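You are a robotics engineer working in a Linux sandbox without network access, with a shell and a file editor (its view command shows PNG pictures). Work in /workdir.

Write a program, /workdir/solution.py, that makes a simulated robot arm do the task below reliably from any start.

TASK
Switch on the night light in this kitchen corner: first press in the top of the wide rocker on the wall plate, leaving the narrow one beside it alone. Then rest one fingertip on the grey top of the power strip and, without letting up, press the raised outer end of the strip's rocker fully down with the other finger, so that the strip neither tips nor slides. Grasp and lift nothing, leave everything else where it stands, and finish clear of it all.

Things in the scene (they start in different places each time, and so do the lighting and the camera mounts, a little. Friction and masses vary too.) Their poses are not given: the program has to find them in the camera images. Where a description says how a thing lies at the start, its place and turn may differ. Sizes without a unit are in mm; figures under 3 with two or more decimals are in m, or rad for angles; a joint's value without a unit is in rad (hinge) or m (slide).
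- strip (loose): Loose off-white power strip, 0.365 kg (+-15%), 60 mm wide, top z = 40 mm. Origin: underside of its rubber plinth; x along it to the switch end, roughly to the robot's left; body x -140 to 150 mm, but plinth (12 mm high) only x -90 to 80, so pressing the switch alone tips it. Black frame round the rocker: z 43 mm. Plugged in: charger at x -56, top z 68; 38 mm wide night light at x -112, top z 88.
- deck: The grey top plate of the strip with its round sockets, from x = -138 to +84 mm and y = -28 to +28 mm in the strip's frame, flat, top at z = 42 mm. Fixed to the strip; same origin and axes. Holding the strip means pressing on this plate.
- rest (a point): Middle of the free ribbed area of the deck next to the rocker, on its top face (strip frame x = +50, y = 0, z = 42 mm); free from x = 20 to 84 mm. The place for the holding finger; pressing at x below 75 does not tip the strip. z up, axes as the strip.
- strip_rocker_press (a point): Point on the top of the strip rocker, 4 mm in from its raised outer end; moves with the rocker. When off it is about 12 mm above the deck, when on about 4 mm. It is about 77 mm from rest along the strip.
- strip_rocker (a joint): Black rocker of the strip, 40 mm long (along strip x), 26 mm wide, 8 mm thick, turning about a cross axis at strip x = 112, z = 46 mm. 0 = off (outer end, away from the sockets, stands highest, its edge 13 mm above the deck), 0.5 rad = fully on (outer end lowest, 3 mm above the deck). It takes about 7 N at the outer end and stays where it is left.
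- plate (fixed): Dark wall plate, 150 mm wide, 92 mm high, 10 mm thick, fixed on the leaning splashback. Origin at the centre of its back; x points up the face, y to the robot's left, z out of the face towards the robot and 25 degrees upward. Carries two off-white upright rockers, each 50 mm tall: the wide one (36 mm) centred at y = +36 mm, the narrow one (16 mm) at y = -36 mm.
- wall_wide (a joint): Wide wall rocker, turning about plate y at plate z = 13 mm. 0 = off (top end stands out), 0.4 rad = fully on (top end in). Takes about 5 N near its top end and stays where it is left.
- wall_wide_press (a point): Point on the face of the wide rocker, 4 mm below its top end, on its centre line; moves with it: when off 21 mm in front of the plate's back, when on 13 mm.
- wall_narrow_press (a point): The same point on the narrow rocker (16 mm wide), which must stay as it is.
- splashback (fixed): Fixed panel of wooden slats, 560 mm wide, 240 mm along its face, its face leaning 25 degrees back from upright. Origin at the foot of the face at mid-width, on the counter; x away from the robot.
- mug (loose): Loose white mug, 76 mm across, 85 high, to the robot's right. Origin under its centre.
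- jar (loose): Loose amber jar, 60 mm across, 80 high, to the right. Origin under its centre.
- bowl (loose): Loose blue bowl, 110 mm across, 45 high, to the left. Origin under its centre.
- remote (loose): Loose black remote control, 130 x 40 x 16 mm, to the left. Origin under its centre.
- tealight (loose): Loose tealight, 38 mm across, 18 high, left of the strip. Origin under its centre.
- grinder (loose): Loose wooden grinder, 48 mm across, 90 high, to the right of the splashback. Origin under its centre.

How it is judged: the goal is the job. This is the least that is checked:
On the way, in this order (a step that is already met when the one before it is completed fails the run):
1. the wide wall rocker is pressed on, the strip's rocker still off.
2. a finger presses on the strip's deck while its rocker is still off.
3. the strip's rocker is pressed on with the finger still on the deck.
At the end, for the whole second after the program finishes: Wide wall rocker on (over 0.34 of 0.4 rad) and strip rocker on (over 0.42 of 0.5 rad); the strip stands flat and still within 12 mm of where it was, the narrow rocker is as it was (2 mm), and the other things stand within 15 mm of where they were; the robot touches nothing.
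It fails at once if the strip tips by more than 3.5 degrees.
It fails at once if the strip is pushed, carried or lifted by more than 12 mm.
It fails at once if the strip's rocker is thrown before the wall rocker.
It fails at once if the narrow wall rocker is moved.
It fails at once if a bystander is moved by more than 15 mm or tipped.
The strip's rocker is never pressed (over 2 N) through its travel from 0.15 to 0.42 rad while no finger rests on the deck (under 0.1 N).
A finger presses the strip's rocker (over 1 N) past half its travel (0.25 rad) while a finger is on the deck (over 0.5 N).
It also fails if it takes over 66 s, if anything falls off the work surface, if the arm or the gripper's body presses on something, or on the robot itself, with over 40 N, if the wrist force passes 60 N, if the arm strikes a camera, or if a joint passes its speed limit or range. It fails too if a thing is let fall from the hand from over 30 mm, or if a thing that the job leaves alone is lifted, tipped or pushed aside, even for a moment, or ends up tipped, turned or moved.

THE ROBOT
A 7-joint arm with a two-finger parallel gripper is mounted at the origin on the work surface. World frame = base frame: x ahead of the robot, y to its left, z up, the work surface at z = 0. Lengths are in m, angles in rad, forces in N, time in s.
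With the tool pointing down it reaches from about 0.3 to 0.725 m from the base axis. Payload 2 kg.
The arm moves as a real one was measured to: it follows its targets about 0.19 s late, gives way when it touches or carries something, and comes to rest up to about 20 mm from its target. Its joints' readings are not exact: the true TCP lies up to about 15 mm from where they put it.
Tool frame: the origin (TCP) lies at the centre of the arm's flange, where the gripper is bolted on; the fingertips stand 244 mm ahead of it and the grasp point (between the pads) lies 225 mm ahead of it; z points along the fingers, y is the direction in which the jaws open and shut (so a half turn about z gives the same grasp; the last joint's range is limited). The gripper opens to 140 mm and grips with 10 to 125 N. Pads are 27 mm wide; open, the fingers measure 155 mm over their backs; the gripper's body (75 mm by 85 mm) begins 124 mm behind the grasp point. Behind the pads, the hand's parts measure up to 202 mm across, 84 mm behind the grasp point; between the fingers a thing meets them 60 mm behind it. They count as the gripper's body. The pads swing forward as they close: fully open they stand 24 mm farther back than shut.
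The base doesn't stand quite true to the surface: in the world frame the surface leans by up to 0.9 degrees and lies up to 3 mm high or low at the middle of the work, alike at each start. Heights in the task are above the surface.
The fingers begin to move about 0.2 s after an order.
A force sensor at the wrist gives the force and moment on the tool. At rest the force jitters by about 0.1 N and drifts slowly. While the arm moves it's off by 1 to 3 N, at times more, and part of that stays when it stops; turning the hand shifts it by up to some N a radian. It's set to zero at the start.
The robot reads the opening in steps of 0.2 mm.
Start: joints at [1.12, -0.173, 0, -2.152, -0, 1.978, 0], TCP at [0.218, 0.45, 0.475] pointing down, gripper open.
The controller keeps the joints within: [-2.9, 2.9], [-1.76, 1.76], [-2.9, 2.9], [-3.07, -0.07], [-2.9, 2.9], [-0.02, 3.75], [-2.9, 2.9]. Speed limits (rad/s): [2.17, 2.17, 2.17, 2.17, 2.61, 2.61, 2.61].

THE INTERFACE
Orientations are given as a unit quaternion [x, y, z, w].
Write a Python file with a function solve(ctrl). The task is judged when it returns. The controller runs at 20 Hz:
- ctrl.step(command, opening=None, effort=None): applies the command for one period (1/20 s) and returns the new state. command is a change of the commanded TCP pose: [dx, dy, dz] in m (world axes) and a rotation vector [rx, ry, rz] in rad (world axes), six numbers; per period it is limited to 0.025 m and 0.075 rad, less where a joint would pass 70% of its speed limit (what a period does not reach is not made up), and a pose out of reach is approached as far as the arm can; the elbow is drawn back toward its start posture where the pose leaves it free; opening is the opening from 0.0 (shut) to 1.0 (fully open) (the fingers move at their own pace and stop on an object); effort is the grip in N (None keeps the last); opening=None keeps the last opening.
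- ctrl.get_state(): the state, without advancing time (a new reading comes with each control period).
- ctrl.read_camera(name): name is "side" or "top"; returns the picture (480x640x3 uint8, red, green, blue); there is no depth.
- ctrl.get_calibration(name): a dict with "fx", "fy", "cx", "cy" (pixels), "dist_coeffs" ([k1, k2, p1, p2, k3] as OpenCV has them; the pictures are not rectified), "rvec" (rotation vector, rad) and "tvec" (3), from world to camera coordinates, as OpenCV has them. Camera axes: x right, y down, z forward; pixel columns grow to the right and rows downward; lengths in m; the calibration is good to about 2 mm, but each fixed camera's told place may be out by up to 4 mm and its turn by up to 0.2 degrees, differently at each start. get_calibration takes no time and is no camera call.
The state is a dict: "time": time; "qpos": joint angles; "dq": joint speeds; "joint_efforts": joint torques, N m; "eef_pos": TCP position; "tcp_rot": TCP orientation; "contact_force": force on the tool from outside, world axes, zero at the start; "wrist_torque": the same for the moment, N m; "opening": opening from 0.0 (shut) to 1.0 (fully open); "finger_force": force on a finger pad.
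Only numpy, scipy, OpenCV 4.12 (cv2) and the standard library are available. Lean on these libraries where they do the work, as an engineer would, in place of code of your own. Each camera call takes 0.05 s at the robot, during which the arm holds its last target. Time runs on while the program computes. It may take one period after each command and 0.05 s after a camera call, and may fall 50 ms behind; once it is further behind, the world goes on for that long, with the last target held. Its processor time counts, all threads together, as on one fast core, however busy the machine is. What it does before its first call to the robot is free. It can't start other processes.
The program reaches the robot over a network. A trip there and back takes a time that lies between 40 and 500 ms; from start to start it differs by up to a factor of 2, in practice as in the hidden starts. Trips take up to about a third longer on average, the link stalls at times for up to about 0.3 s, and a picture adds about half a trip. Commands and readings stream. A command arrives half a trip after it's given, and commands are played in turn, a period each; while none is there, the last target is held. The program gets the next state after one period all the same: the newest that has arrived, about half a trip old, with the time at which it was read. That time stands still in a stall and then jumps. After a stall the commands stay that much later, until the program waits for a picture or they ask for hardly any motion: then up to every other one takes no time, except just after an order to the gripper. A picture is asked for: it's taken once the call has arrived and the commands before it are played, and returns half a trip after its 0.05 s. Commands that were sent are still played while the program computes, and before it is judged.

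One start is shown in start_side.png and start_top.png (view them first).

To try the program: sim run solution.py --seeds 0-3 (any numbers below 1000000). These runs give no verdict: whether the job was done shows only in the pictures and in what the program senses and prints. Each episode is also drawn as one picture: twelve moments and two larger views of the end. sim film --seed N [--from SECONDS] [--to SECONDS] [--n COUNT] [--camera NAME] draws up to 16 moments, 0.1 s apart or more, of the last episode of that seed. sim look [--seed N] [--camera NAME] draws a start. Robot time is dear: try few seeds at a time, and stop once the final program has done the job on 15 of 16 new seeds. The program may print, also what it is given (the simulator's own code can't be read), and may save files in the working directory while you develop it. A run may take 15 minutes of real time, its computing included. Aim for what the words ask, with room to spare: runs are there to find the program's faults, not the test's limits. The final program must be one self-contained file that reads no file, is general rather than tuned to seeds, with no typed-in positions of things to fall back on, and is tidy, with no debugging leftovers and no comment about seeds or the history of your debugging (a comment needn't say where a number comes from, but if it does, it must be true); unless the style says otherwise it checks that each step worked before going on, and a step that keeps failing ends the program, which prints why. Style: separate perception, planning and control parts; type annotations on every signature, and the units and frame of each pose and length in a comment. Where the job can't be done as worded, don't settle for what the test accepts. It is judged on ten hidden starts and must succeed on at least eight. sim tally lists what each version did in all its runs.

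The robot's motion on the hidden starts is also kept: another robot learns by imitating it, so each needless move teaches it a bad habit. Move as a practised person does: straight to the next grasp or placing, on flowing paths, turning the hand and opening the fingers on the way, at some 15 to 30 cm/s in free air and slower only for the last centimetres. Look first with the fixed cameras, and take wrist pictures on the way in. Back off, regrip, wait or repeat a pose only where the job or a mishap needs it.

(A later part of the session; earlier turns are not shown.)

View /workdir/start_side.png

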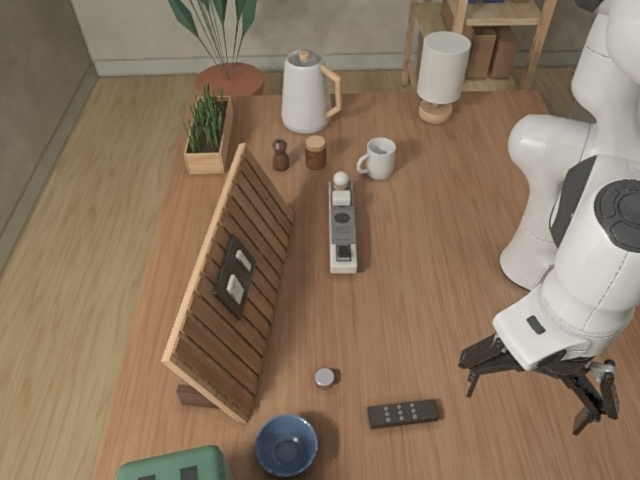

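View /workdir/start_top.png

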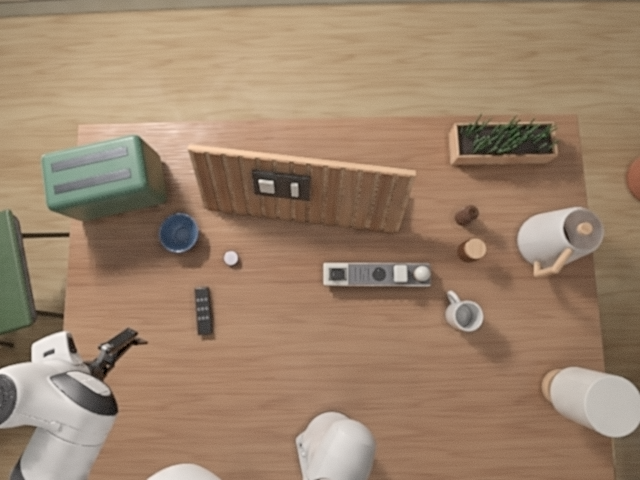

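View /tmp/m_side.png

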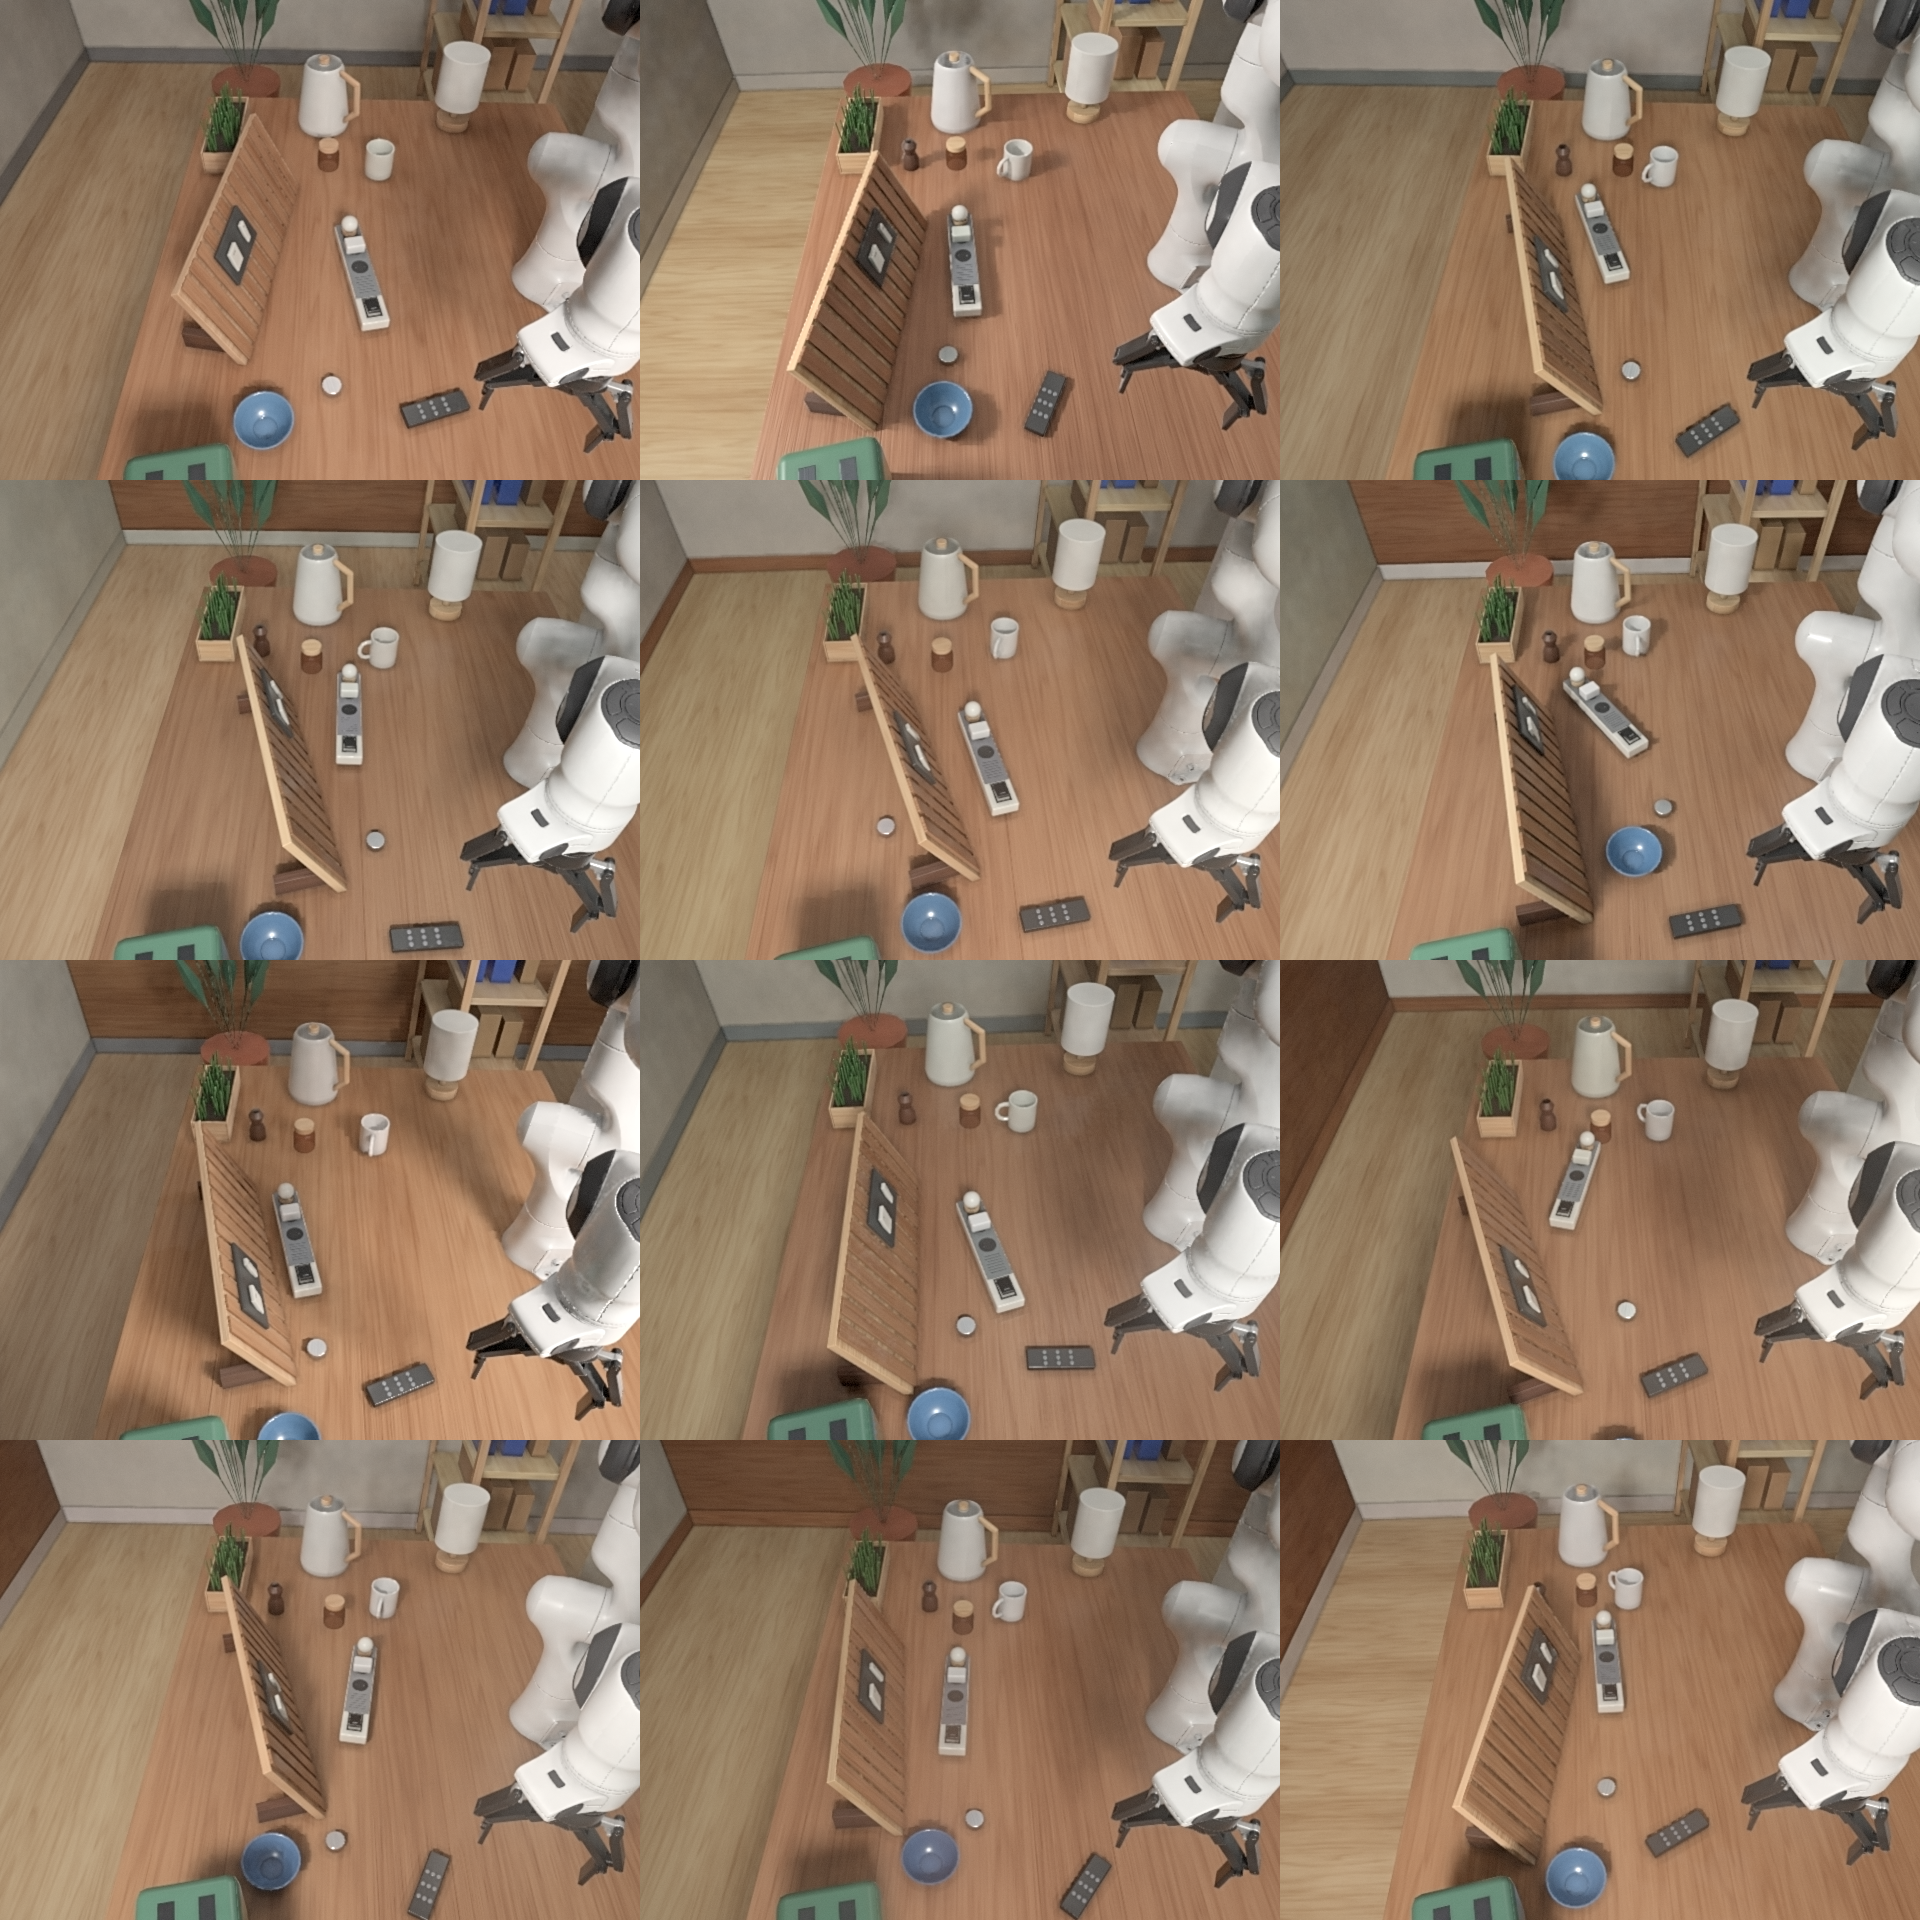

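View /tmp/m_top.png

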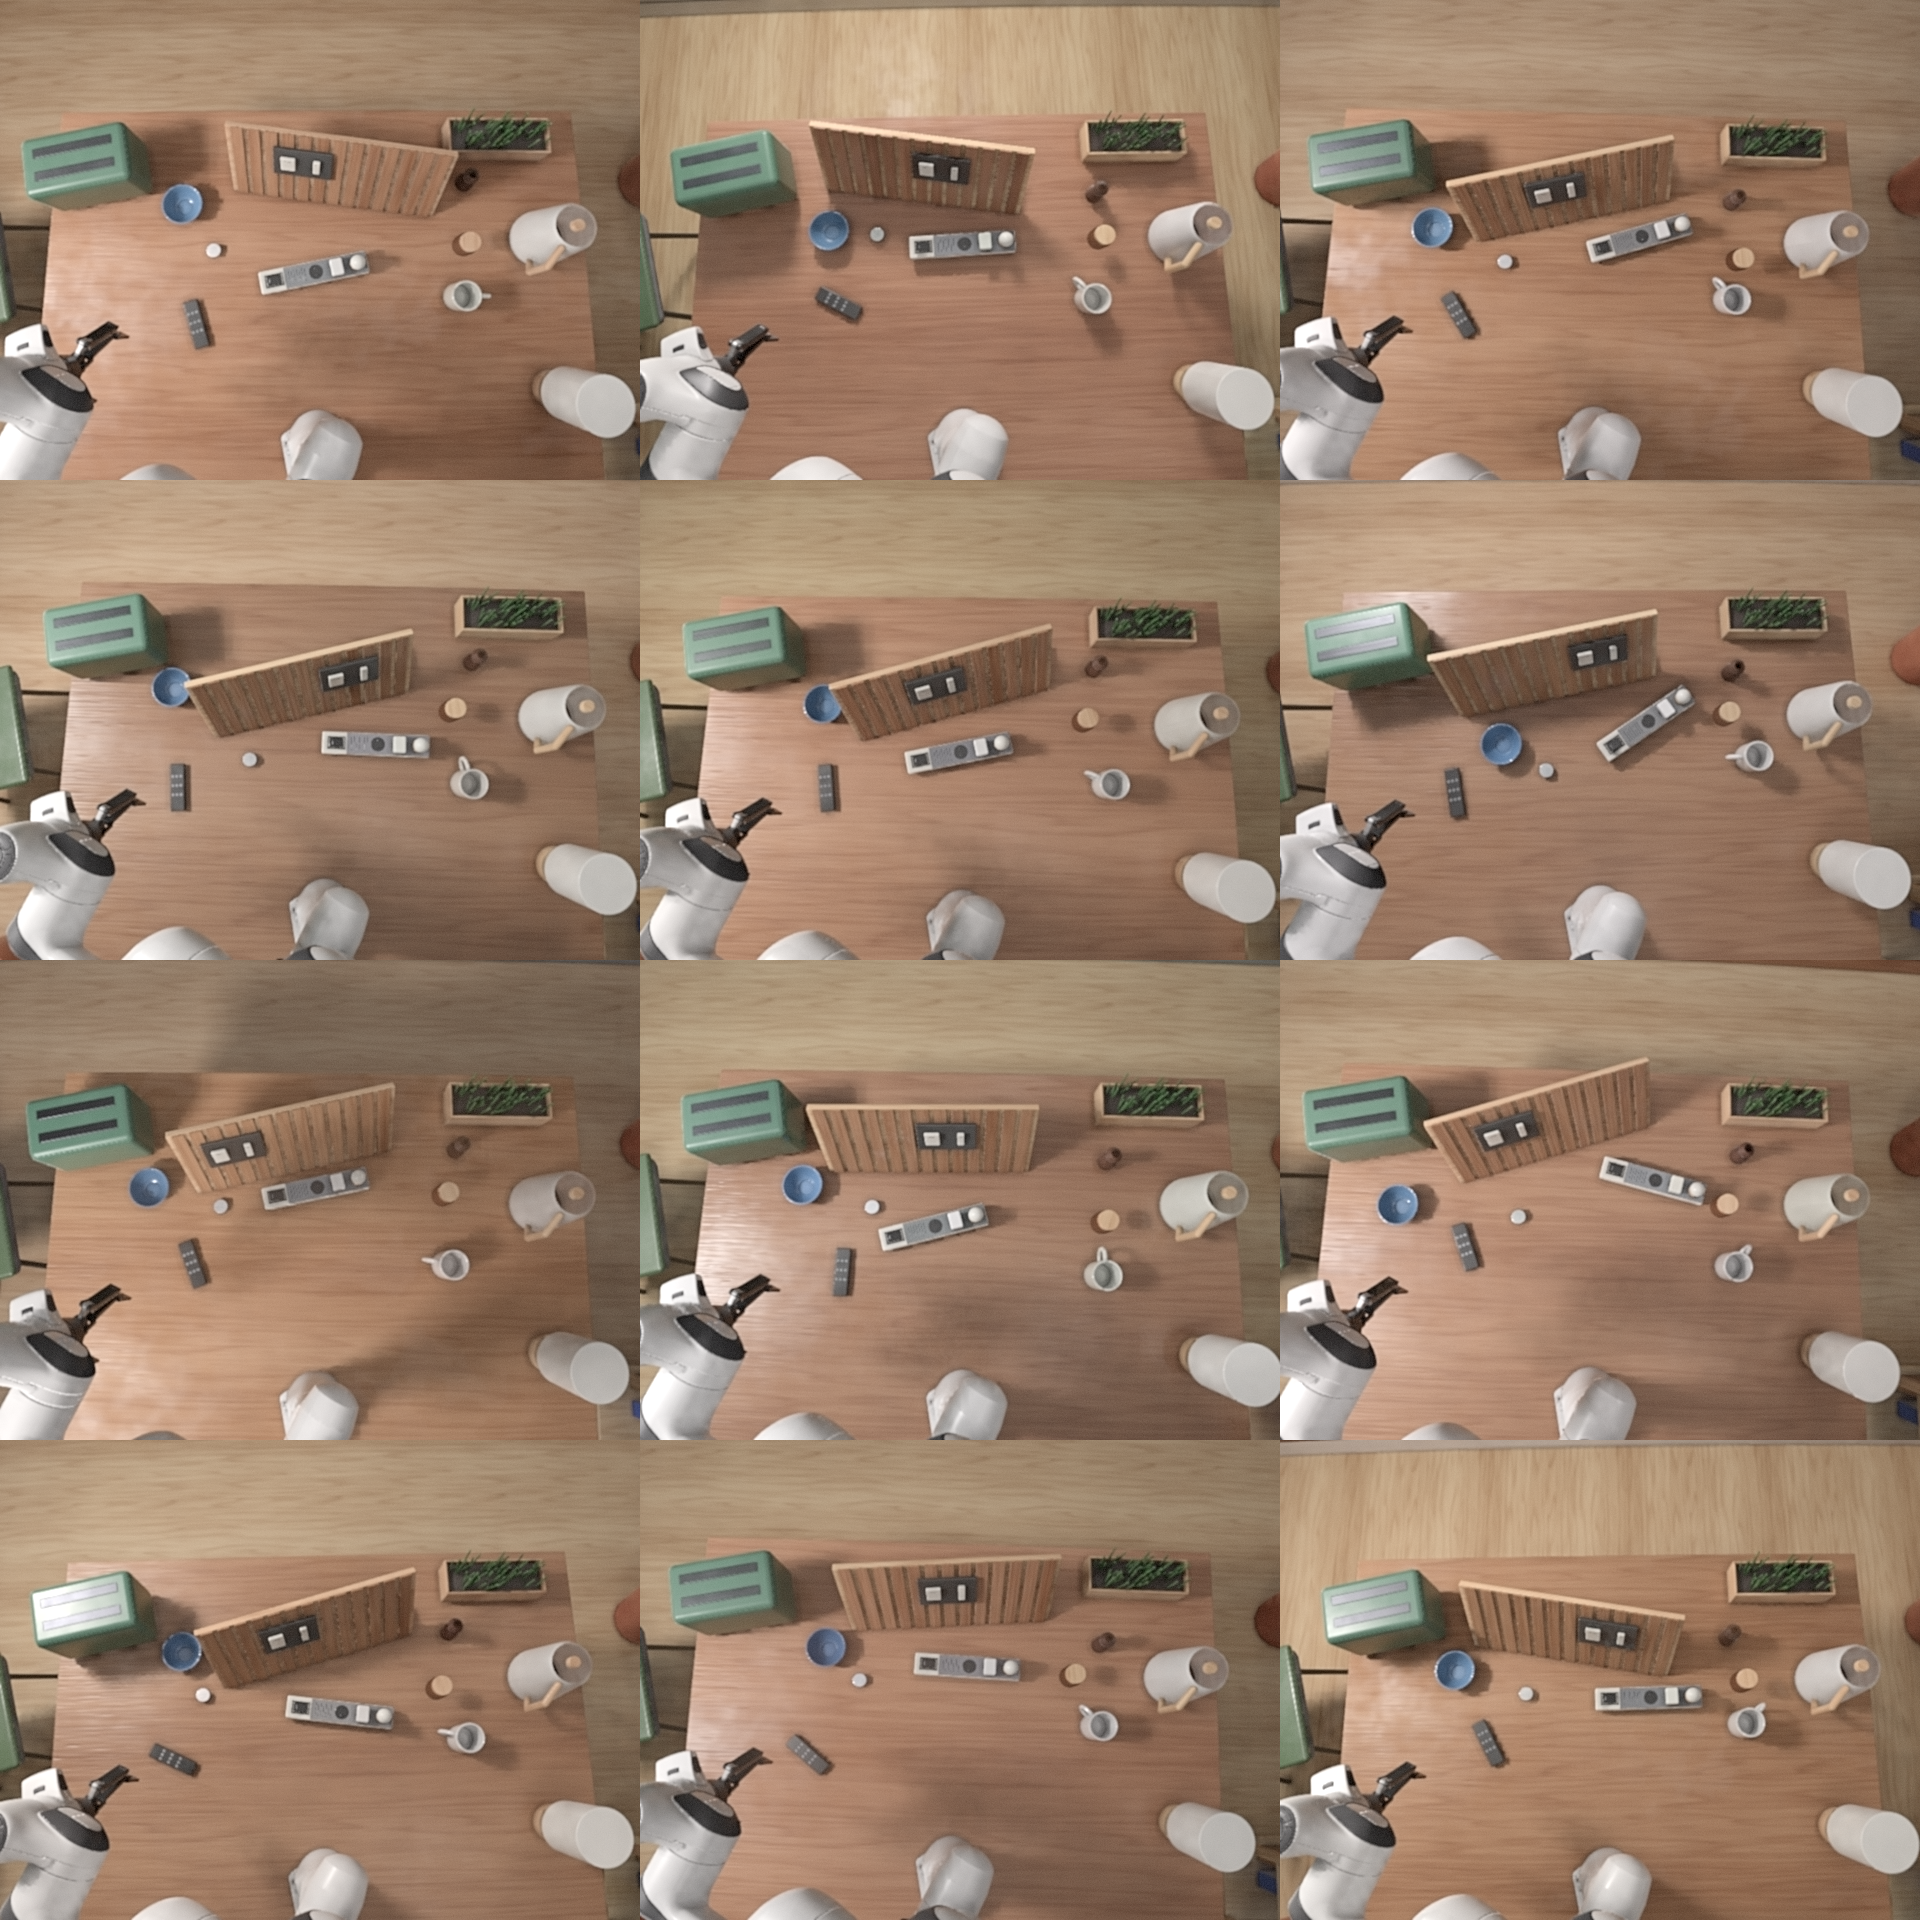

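```bash
cd /workdir; mkdir -p data dev; cat > dev/cap.py <<'E'
import pickle,os,time,numpy as np
def solve(ctrl):
    d={'s0':ctrl.get_state()}
    for n in('top','side'):
        d[n]=ctrl.read_camera(n); d['cal_'+n]=ctrl.get_calibration(n); d['s_'+n]=ctrl.get_state()
        print(n,d['s_'+n]['time'],np.round(d['cal_'+n]['rvec'],3),np.round(d['cal_'+n]['tvec'],3))
    k=len([f for f in os.listdir('/workdir/data') if f.startswith('cap')])
    pickle.dump(d,open(f'/workdir/data/cap_{time.time():.3f}.pkl','wb'))
    if k==0: print(d['s0'],d['cal_top'],d['cal_side'])
E
time sim run dev/cap.py --seeds 0-8; ls data pics
```

```text
seed 0: ran (1.79 s, 0.18 s of it while the program computed)
  peaks (forces smoothed over 0.04 s; joint_speed as a share of its limit): {'wrist_N': 0.03, 'joint_speed': 0.0}
  printed:
    top 0.2667 [ 2.126 -2.14   0.169] [-0.006  0.527  1.179]
    side 0.45 [-0.032  2.923 -1.127] [0.514 0.1   1.227]
seed 1: ran (1.62 s, 0.08 s of it while the program computed)
  peaks (forces smoothed over 0.04 s; joint_speed as a share of its limit): {'wrist_N': 0.03, 'joint_speed': 0.0}
  printed:
    top 0.175 [ 2.105 -2.15   0.174] [0.013 0.524 1.2  ]
    side 0.3 [-0.035 -2.93   1.118] [0.514 0.068 1.25 ]
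    {'time': 0.0, 'qpos': array([ 1.12000164e+00, -1.70579817e-01,  1.90881558e-06, -2.15260377e+00,
            2.36450143e-06,  1.97841656e+00, -3.99869976e-06]), 'dq': array([-0.00317317, -0.00046584,  0.00367031,  0.00277823,  0.00197671,
            0.00318658,  0.0014933 ]), 'joint_efforts': array([ -0.14867532, -26.42377999,  -0.32674564,  24.18048268,
             0.65962307,   2.6228897 ,  -0.02759706]), 'eef_pos': array([0.21794331, 0.45026562, 0.4732595 ]), 'tcp_rot': array([ 0.84725199,  0.53118812, -0.00152868,  0.00095732]), 'contact_force': array([0., 0., 0.]), 'wrist_torque': array([ 0.0022678 , -0.00518863,  0.00153511]), 'finger_force': 0.0, 'opening': 0.9999428571428571} {'fx': 456.2083203584763, 'fy': 456.2083203584763, 'cx': 320.4675355155482, 'cy': 236.4217935192479, 'dist_coeffs': array([-0.03551174,  0.        ,  0.        ,  0.        ,  0.        ]), 'rvec': array([ 2.10539811, -2.15049762,  0.1736836 ]), 'tvec': array([0.01283163, 0.52422398, 1.20035225])} {'fx': 528.1258823658196, 'fy': 528.1258823658196, 'cx': 320.9368854192891, 'cy': 237.80724246066023, 'dist_coeffs': array([-0.0357214,  0.       ,  0.       ,  0.       ,  0.       ]), 'rvec': array([-0.03541265, -2.92953079,  1.11833377]), 'tvec': array([0.51412509, 0.06765594, 1.24981601])}
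seed 2: ran (1.68 s)
  peaks (forces smoothed over 0.04 s; joint_speed as a share of its limit): {'wrist_N': 0.03, 'joint_speed': 0.0}
  printed:
    top 0.2167 [ 2.158 -2.128  0.198] [-0.018  0.528  1.206]
    side 0.35 [ 0.038 -2.932  1.119] [0.525 0.104 1.26 ]
seed 3: ran (1.67 s, 0.15 s of it while the program computed)
  peaks (forces smoothed over 0.04 s; joint_speed as a share of its limit): {'wrist_N': 0.03, 'joint_speed': 0.0}
  printed:
    top 0.2417 [ 2.165 -2.118  0.128] [0.008 0.508 1.218]
    side 0.3583 [-0.026  2.913 -1.169] [0.5   0.114 1.237]
seed 4: ran (1.57 s)
  peaks (forces smoothed over 0.04 s; joint_speed as a share of its limit): {'wrist_N': 0.03, 'joint_speed': 0.0}
  printed:
    top 0.1083 [ 2.131 -2.105  0.16 ] [0.008 0.532 1.2  ]
    side 0.25 [ 0.063  2.917 -1.102] [0.489 0.086 1.259]
seed 5: ran (1.79 s)
  peaks (forces smoothed over 0.04 s; joint_speed as a share of its limit): {'wrist_N': 0.03, 'joint_speed': 0.0}
  printed:
    top 0.1083 [ 2.128 -2.158  0.18 ] [0.    0.518 1.196]
    side 0.4583 [-0.022 -2.916  1.136] [0.509 0.091 1.244]
seed 6: ran (1.59 s)
  peaks (forces smoothed over 0.04 s; joint_speed as a share of its limit): {'wrist_N': 0.03, 'joint_speed': 0.0}
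  printed:
    top 0.1 [ 2.151 -2.131  0.148] [-0.014  0.531  1.198]
    side 0.2667 [-0.004  2.908 -1.139] [0.496 0.114 1.243]
seed 7: ran (1.53 s)
  peaks (forces smoothed over 0.04 s; joint_speed as a share of its limit): {'wrist_N': 0.03, 'joint_speed': 0.0}
  printed:
    top 0.1 [ 2.146 -2.091  0.162] [0.004 0.526 1.181]
    side 0.2167 [-0.04  -2.94   1.082] [0.5   0.053 1.24 ]
seed 8: ran (1.56 s)
  peaks (forces smoothed over 0.04 s; joint_speed as a share of its limit): {'wrist_N': 0.03, 'joint_speed': 0.0}
  printed:
    top 0.1083 [ 2.182 -2.127  0.179] [-0.032  0.523  1.203]
    side 0.2417 [ 0.029  2.928 -1.109] [0.512 0.09  1.266]
9 run
data:
cap_1799215951.755.pkl
cap_1799215952.796.pkl
cap_1799215952.875.pkl
cap_1799215953.312.pkl
cap_1799215959.861.pkl
cap_1799215962.317.pkl
cap_1799215962.479.pkl
cap_1799215962.528.pkl
cap_1799215964.292.pkl

pics:

real	0m31.645s
user	0m0.050s
sys	0m0.008s
```

```bash
cd /workdir; cat > dev/common.py <<'E'
import numpy as np,cv2,pickle,glob
from scipy.spatial.transform import Rotation as Rot
DH=[(0,.333,0),(0,0,-np.pi/2),(0,.316,np.pi/2),(.0825,0,np.pi/2),(-.0825,.384,-np.pi/2),(0,0,np.pi/2),(.088,0,np.pi/2)]
def fk(q,all=False):
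    T=np.eye(4);Ts=[]
    for (a,d,al),t in zip(DH,q):
        ca,sa,c,s=np.cos(al),np.sin(al),np.cos(t),np.sin(t)
        T=T@np.array([[c,-s,0,a],[s*ca,c*ca,-sa,-d*sa],[s*sa,c*sa,ca,d*ca],[0,0,0,1]]);Ts.append(T)
    T=T.copy();T[:3,3]+=.107*T[:3,2]
    return (T,Ts) if all else T
def proj(cal,P):
    K=np.array([[cal['fx'],0,cal['cx']],[0,cal['fy'],cal['cy']],[0,0,1]])
    return cv2.projectPoints(np.asarray(P,float).reshape(-1,3),cal['rvec'],cal['tvec'],K,cal['dist_coeffs'])[0].reshape(-1,2)
E
python3 - <<'E'
import sys;sys.path.insert(0,'dev')
from common import *
import os
tv={0:-.006,1:.013,2:-.018,3:(.008,.508),4:(.008,.532),5:0,6:-.014,7:.004,8:-.032}
for f in glob.glob('data/cap_1*'):
    d=pickle.load(open(f,'rb'))
    s=int(np.argmin([np.abs(cv2.imread(f'looks/{k}_top.png')[...,::-1].astype(int)-d['top']).mean() for k in range(12)]))
    os.rename(f,f'data/cap{s}.pkl')
ims=[]
for s in range(9):
    d=pickle.load(open(f'data/cap{s}.pkl','rb'));st=d['s_side']
    T=fk(st['qpos']);R=Rot.from_quat(st['tcp_rot']).as_matrix()
    print(s,np.round(st['qpos'],4),np.round(T[:3,3]-st['eef_pos'],5),np.round(Rot.from_matrix(T[:3,:3].T@R).as_rotvec(),4))
    for n in('top','side'):
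        c=d['cal_'+n];print('   ',np.round(-cv2.Rodrigues(c['rvec'])[0].T@c['tvec'],3),c['fx'])
    P=np.array([[x,y,.220] for x in(-.0135,.0135) for y in(-.0775,-.07,.07,.0775)])@R.T+st['eef_pos']
    row=[]
    for n,b in(('side',(440,320)),('top',(20,280))):
        im=cv2.resize(d[n][b[1]:b[1]+140,b[0]:b[0]+200,::-1],None,fx=4,fy=4,interpolation=cv2.INTER_CUBIC)
        for p in proj(d['cal_'+n],P): cv2.circle(im,tuple(np.round((p-b+.5)*4-.5).astype(int)),2,(0,255,0),-1)
        row.append(im)
    ims.append(np.hstack(row))
cv2.imwrite('/tmp/a.png',np.vstack(ims[:4]))
E
```

View /tmp/a.png

```text
0 [ 1.12   -0.1706  0.     -2.1526  0.      1.9784  0.    ] [-0.e+00 -0.e+00 -3.e-05] [ 0. -0. -0.]
    [ 0.328 -0.016  1.249] 456.2083203584763
    [0.517 0.758 0.968] 528.1258823658196
1 [ 1.12   -0.1706 -0.     -2.1526 -0.      1.9784  0.    ] [-0.e+00 -0.e+00 -3.e-05] [ 0. -0. -0.]
    [ 0.312 -0.007  1.272] 456.2083203584763
    [0.516 0.773 0.984] 528.1258823658196
2 [ 1.12   -0.1706 -0.     -2.1526  0.      1.9784  0.    ] [-0.e+00 -0.e+00 -3.e-05] [ 0. -0. -0.]
    [0.322 0.011 1.277] 456.2083203584763
    [0.512 0.774 1.006] 528.1258823658196
3 [ 1.12   -0.1706  0.     -2.1526  0.      1.9784  0.    ] [-0.e+00 -0.e+00 -3.e-05] [ 0. -0. -0.]
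    [ 0.336 -0.005  1.276] 456.2083203584763
    [0.496 0.78  0.968] 528.1258823658196
4 [ 1.12   -0.1706  0.     -2.1526  0.      1.9784 -0.    ] [-0.e+00 -0.e+00 -3.e-05] [ 0. -0. -0.]
    [ 0.314 -0.019  1.274] 456.2083203584763
    [0.531 0.745 0.998] 528.1258823658196
5 [ 1.12   -0.1706 -0.     -2.1526 -0.      1.9784 -0.    ] [-0.e+00 -0.e+00 -3.e-05] [ 0.  0. -0.]
    [0.323 0.005 1.262] 456.2083203584763
    [0.499 0.77  0.987] 528.1258823658196
6 [ 1.12   -0.1706  0.     -2.1526  0.      1.9784 -0.    ] [-0.e+00 -0.e+00 -3.e-05] [ 0.  0. -0.]
    [ 0.35  -0.021  1.263] 456.2083203584763
    [0.518 0.758 0.98 ] 528.1258823658196
7 [ 1.12   -0.1706 -0.     -2.1526  0.      1.9784 -0.    ] [-0.e+00 -0.e+00 -3.e-05] [ 0. -0. -0.]
    [ 0.312 -0.014  1.254] 456.2083203584763
    [0.5   0.753 0.987] 528.1258823658196
8 [ 1.12   -0.1706 -0.     -2.1526  0.      1.9784 -0.    ] [-0.e+00 -0.e+00 -3.e-05] [ 0. -0. -0.]
    [0.342 0.004 1.267] 456.2083203584763
    [0.531 0.761 1.007] 528.1258823658196
```

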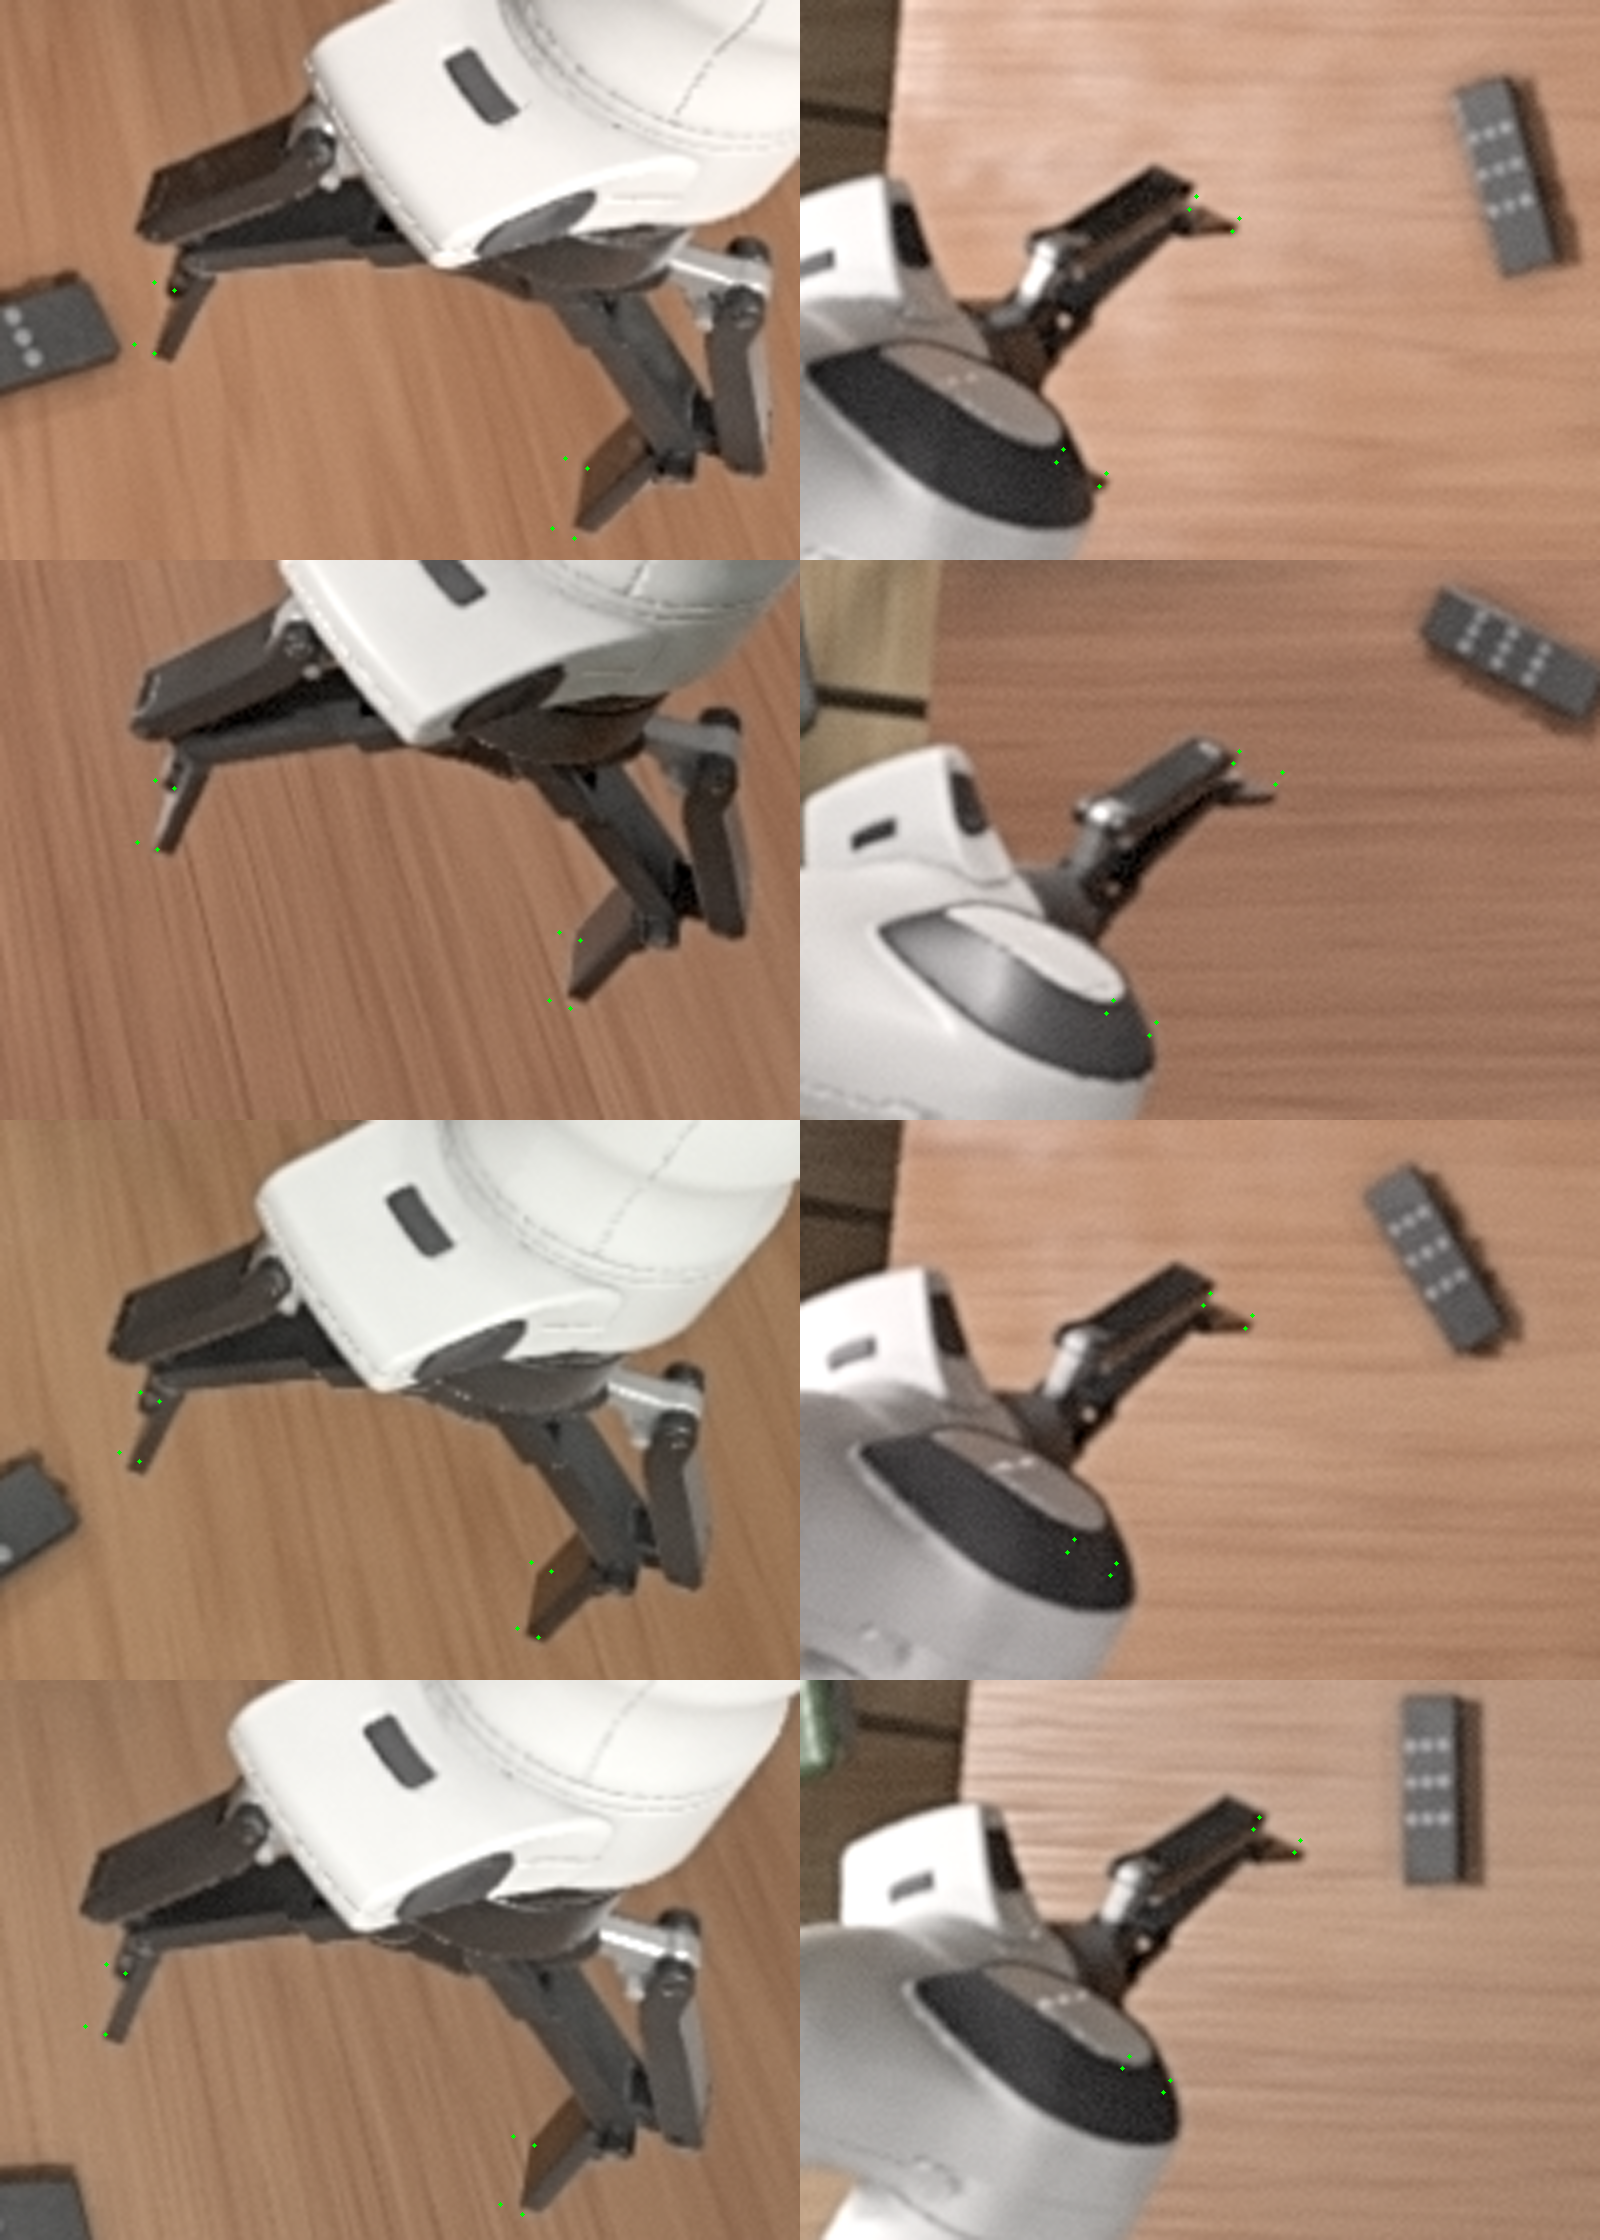

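```bash
cd /workdir; cat > dev/percep.py <<'E'
from __future__ import annotations
from dataclasses import dataclass
from typing import Callable, Sequence
import cv2
import numpy as np
from scipy.optimize import approx_fprime, least_squares
from scipy.spatial.transform import Rotation

Array = np.ndarray
LEAN = np.radians(25.0)


@dataclass(frozen=True)
class Pose:
    pos: Array
    rot: Rotation

    def apply(self, points):
        return self.rot.apply(points) + self.pos


@dataclass(frozen=True)
class View:
    image: Array
    matrix: Array
    distortion: Array
    rvec: Array
    tvec: Array

    @property
    def centre(self):
        return -Rotation.from_rotvec(self.rvec).inv().apply(self.tvec)

    def project(self, points):
        local = np.reshape(points, (-1, 3)) @ cv2.Rodrigues(self.rvec)[0].T + self.tvec
        return cv2.projectPoints(local, np.zeros(3), np.zeros(3), self.matrix, self.distortion)[0][:, 0]

def make_view(img, c):
    return View(img.astype(np.float32), np.array([[c['fx'],0,c['cx']],[0,c['fy'],c['cy']],[0,0,1]]), np.array(c['dist_coeffs'],float), np.array(c['rvec'],float), np.array(c['tvec'],float))

def ortho(view, pose, xs, ys):
    g=np.stack([*np.meshgrid(xs,ys),np.zeros((len(ys),len(xs)))],-1)
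    uv=view.project(pose.apply(g.reshape(-1,3))).reshape(len(ys),len(xs),2).astype(np.float32)
    return cv2.remap(view.image,uv,None,cv2.INTER_CUBIC)

def features(im):
    im=im.astype(np.float32)
    s=im.sum(-1)+30
    return np.dstack([np.log(s), 5*(im[...,0]-im[...,2])/s]).astype(np.float32)

WOOD,WHITE,GREY,BLACK=(165,120,95),(205,200,190),(125,122,122),(60,58,56)
CELL=.003
def find(view,z,patches,yaws):
    # plane z -> image homography
    R=cv2.Rodrigues(view.rvec)[0]
    und=features(cv2.undistort(view.image,view.matrix,view.distortion))
    x0,x1,y0,y1=patches[0][:4]
    tpl=np.zeros((round((y1-y0)/CELL),round((x1-x0)/CELL),3),np.float32)
    for a,b,c,d,col in patches:
        tpl[round((c-y0)/CELL):round((d-y0)/CELL),round((a-x0)/CELL):round((b-x0)/CELL)]=col
    tpl=features(cv2.GaussianBlur(tpl,(0,0),1))
    best=(-1,)
    N=300
    for yaw in yaws:
        r=Rotation.from_euler('z',yaw).as_matrix()
        A=np.c_[r[:,:2]*CELL, np.array([.55,0,z])-r@[N*CELL/2,N*CELL/2,0]]
        H=view.matrix@(R@A+np.outer(view.tvec,[0,0,1]))
        im=cv2.warpPerspective(und,H,(N,N),flags=cv2.WARP_INVERSE_MAP|cv2.INTER_LINEAR,borderMode=cv2.BORDER_REPLICATE)
        _,sc,_,(u,v)=cv2.minMaxLoc(cv2.matchTemplate(im,tpl,cv2.TM_CCOEFF_NORMED))
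        if sc>best[0]: best=(sc,A@[u-.5-x0/CELL,v-.5-y0/CELL,1],yaw)
    return best
SP=[(-.15,.162,-.039,.039,WOOD),(-.14,.15,-.03,.03,WHITE),(-.138,.084,-.028,.028,GREY),(.089,.135,-.016,.016,BLACK),(-.018,.014,-.016,.016,BLACK),(-.076,-.04,-.022,.022,WHITE),(-.135,-.1,-.017,.017,WHITE)]
PP=[(-.045,.045,-.09,.09,WOOD),(-.033,.033,-.075,.075,BLACK),(-.02,.014,.018,.054,WHITE),(-.02,.014,-.044,-.028,WHITE)]
E
python3 - <<'E'
import sys,time;sys.path.insert(0,'dev')
from percep import *
import pickle
rows=[]
for s in range(9):
    d=pickle.load(open(f'data/cap{s}.pkl','rb'));v=make_view(d['top'],d['cal_top']);vs=make_view(d['side'],d['cal_side'])
    t=time.process_time();a=find(v,.042,SP,np.radians(np.arange(40,141,5)));b=find(v,.12,PP,np.radians(np.arange(-35,36,7)))
    print(s,np.round(a[0],2),a[1].round(3),np.degrees(a[2]).round(),np.round(b[0],2),b[1].round(3),np.degrees(b[2]).round(),time.process_time()-t)
    P=Pose(a[1],Rotation.from_euler('z',a[2]))
    rows.append(np.hstack([ortho(w,P,np.arange(-.2,.2,.0005),np.arange(-.05,.05,.0005)) for w in (v,vs)]))
cv2.imwrite('/tmp/a.png',np.vstack(rows)[...,::-1].clip(0,255).astype(np.uint8))
E
```

View /tmp/a.png

```text
0 0.85 [0.432 0.005 0.042] 100.0 0.82 [0.707 0.037 0.12 ] -7.0 1.367368077
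1 0.75 [ 0.507 -0.005  0.042] 95.0 0.8 [0.694 0.05  0.12 ] -7.0 1.3480745679999995
2 0.77 [ 0.531 -0.121  0.042] 105.0 0.81 [0.636 0.109 0.12 ] 14.0 1.3454570120000007
3 0.84 [ 0.435 -0.136  0.042] 90.0 0.8 [ 0.608 -0.052  0.12 ] 14.0 1.260147594000001
4 0.76 [0.436 0.015 0.042] 100.0 0.82 [0.598 0.075 0.12 ] 14.0 1.3584880239999997
5 0.74 [ 0.505 -0.132  0.042] 125.0 0.82 [ 0.673 -0.005  0.12 ] 14.0 1.3946866920000005
6 0.82 [0.554 0.002 0.042] 100.0 0.81 [0.64  0.216 0.12 ] 14.0 1.4408631229999997
7 0.8 [0.445 0.085 0.042] 105.0 0.82 [0.669 0.059 0.12 ] 0.0 1.4643154930000009
8 0.81 [ 0.569 -0.165  0.042] 75.0 0.8 [0.676 0.23  0.12 ] 21.0 1.3895815690000006
```

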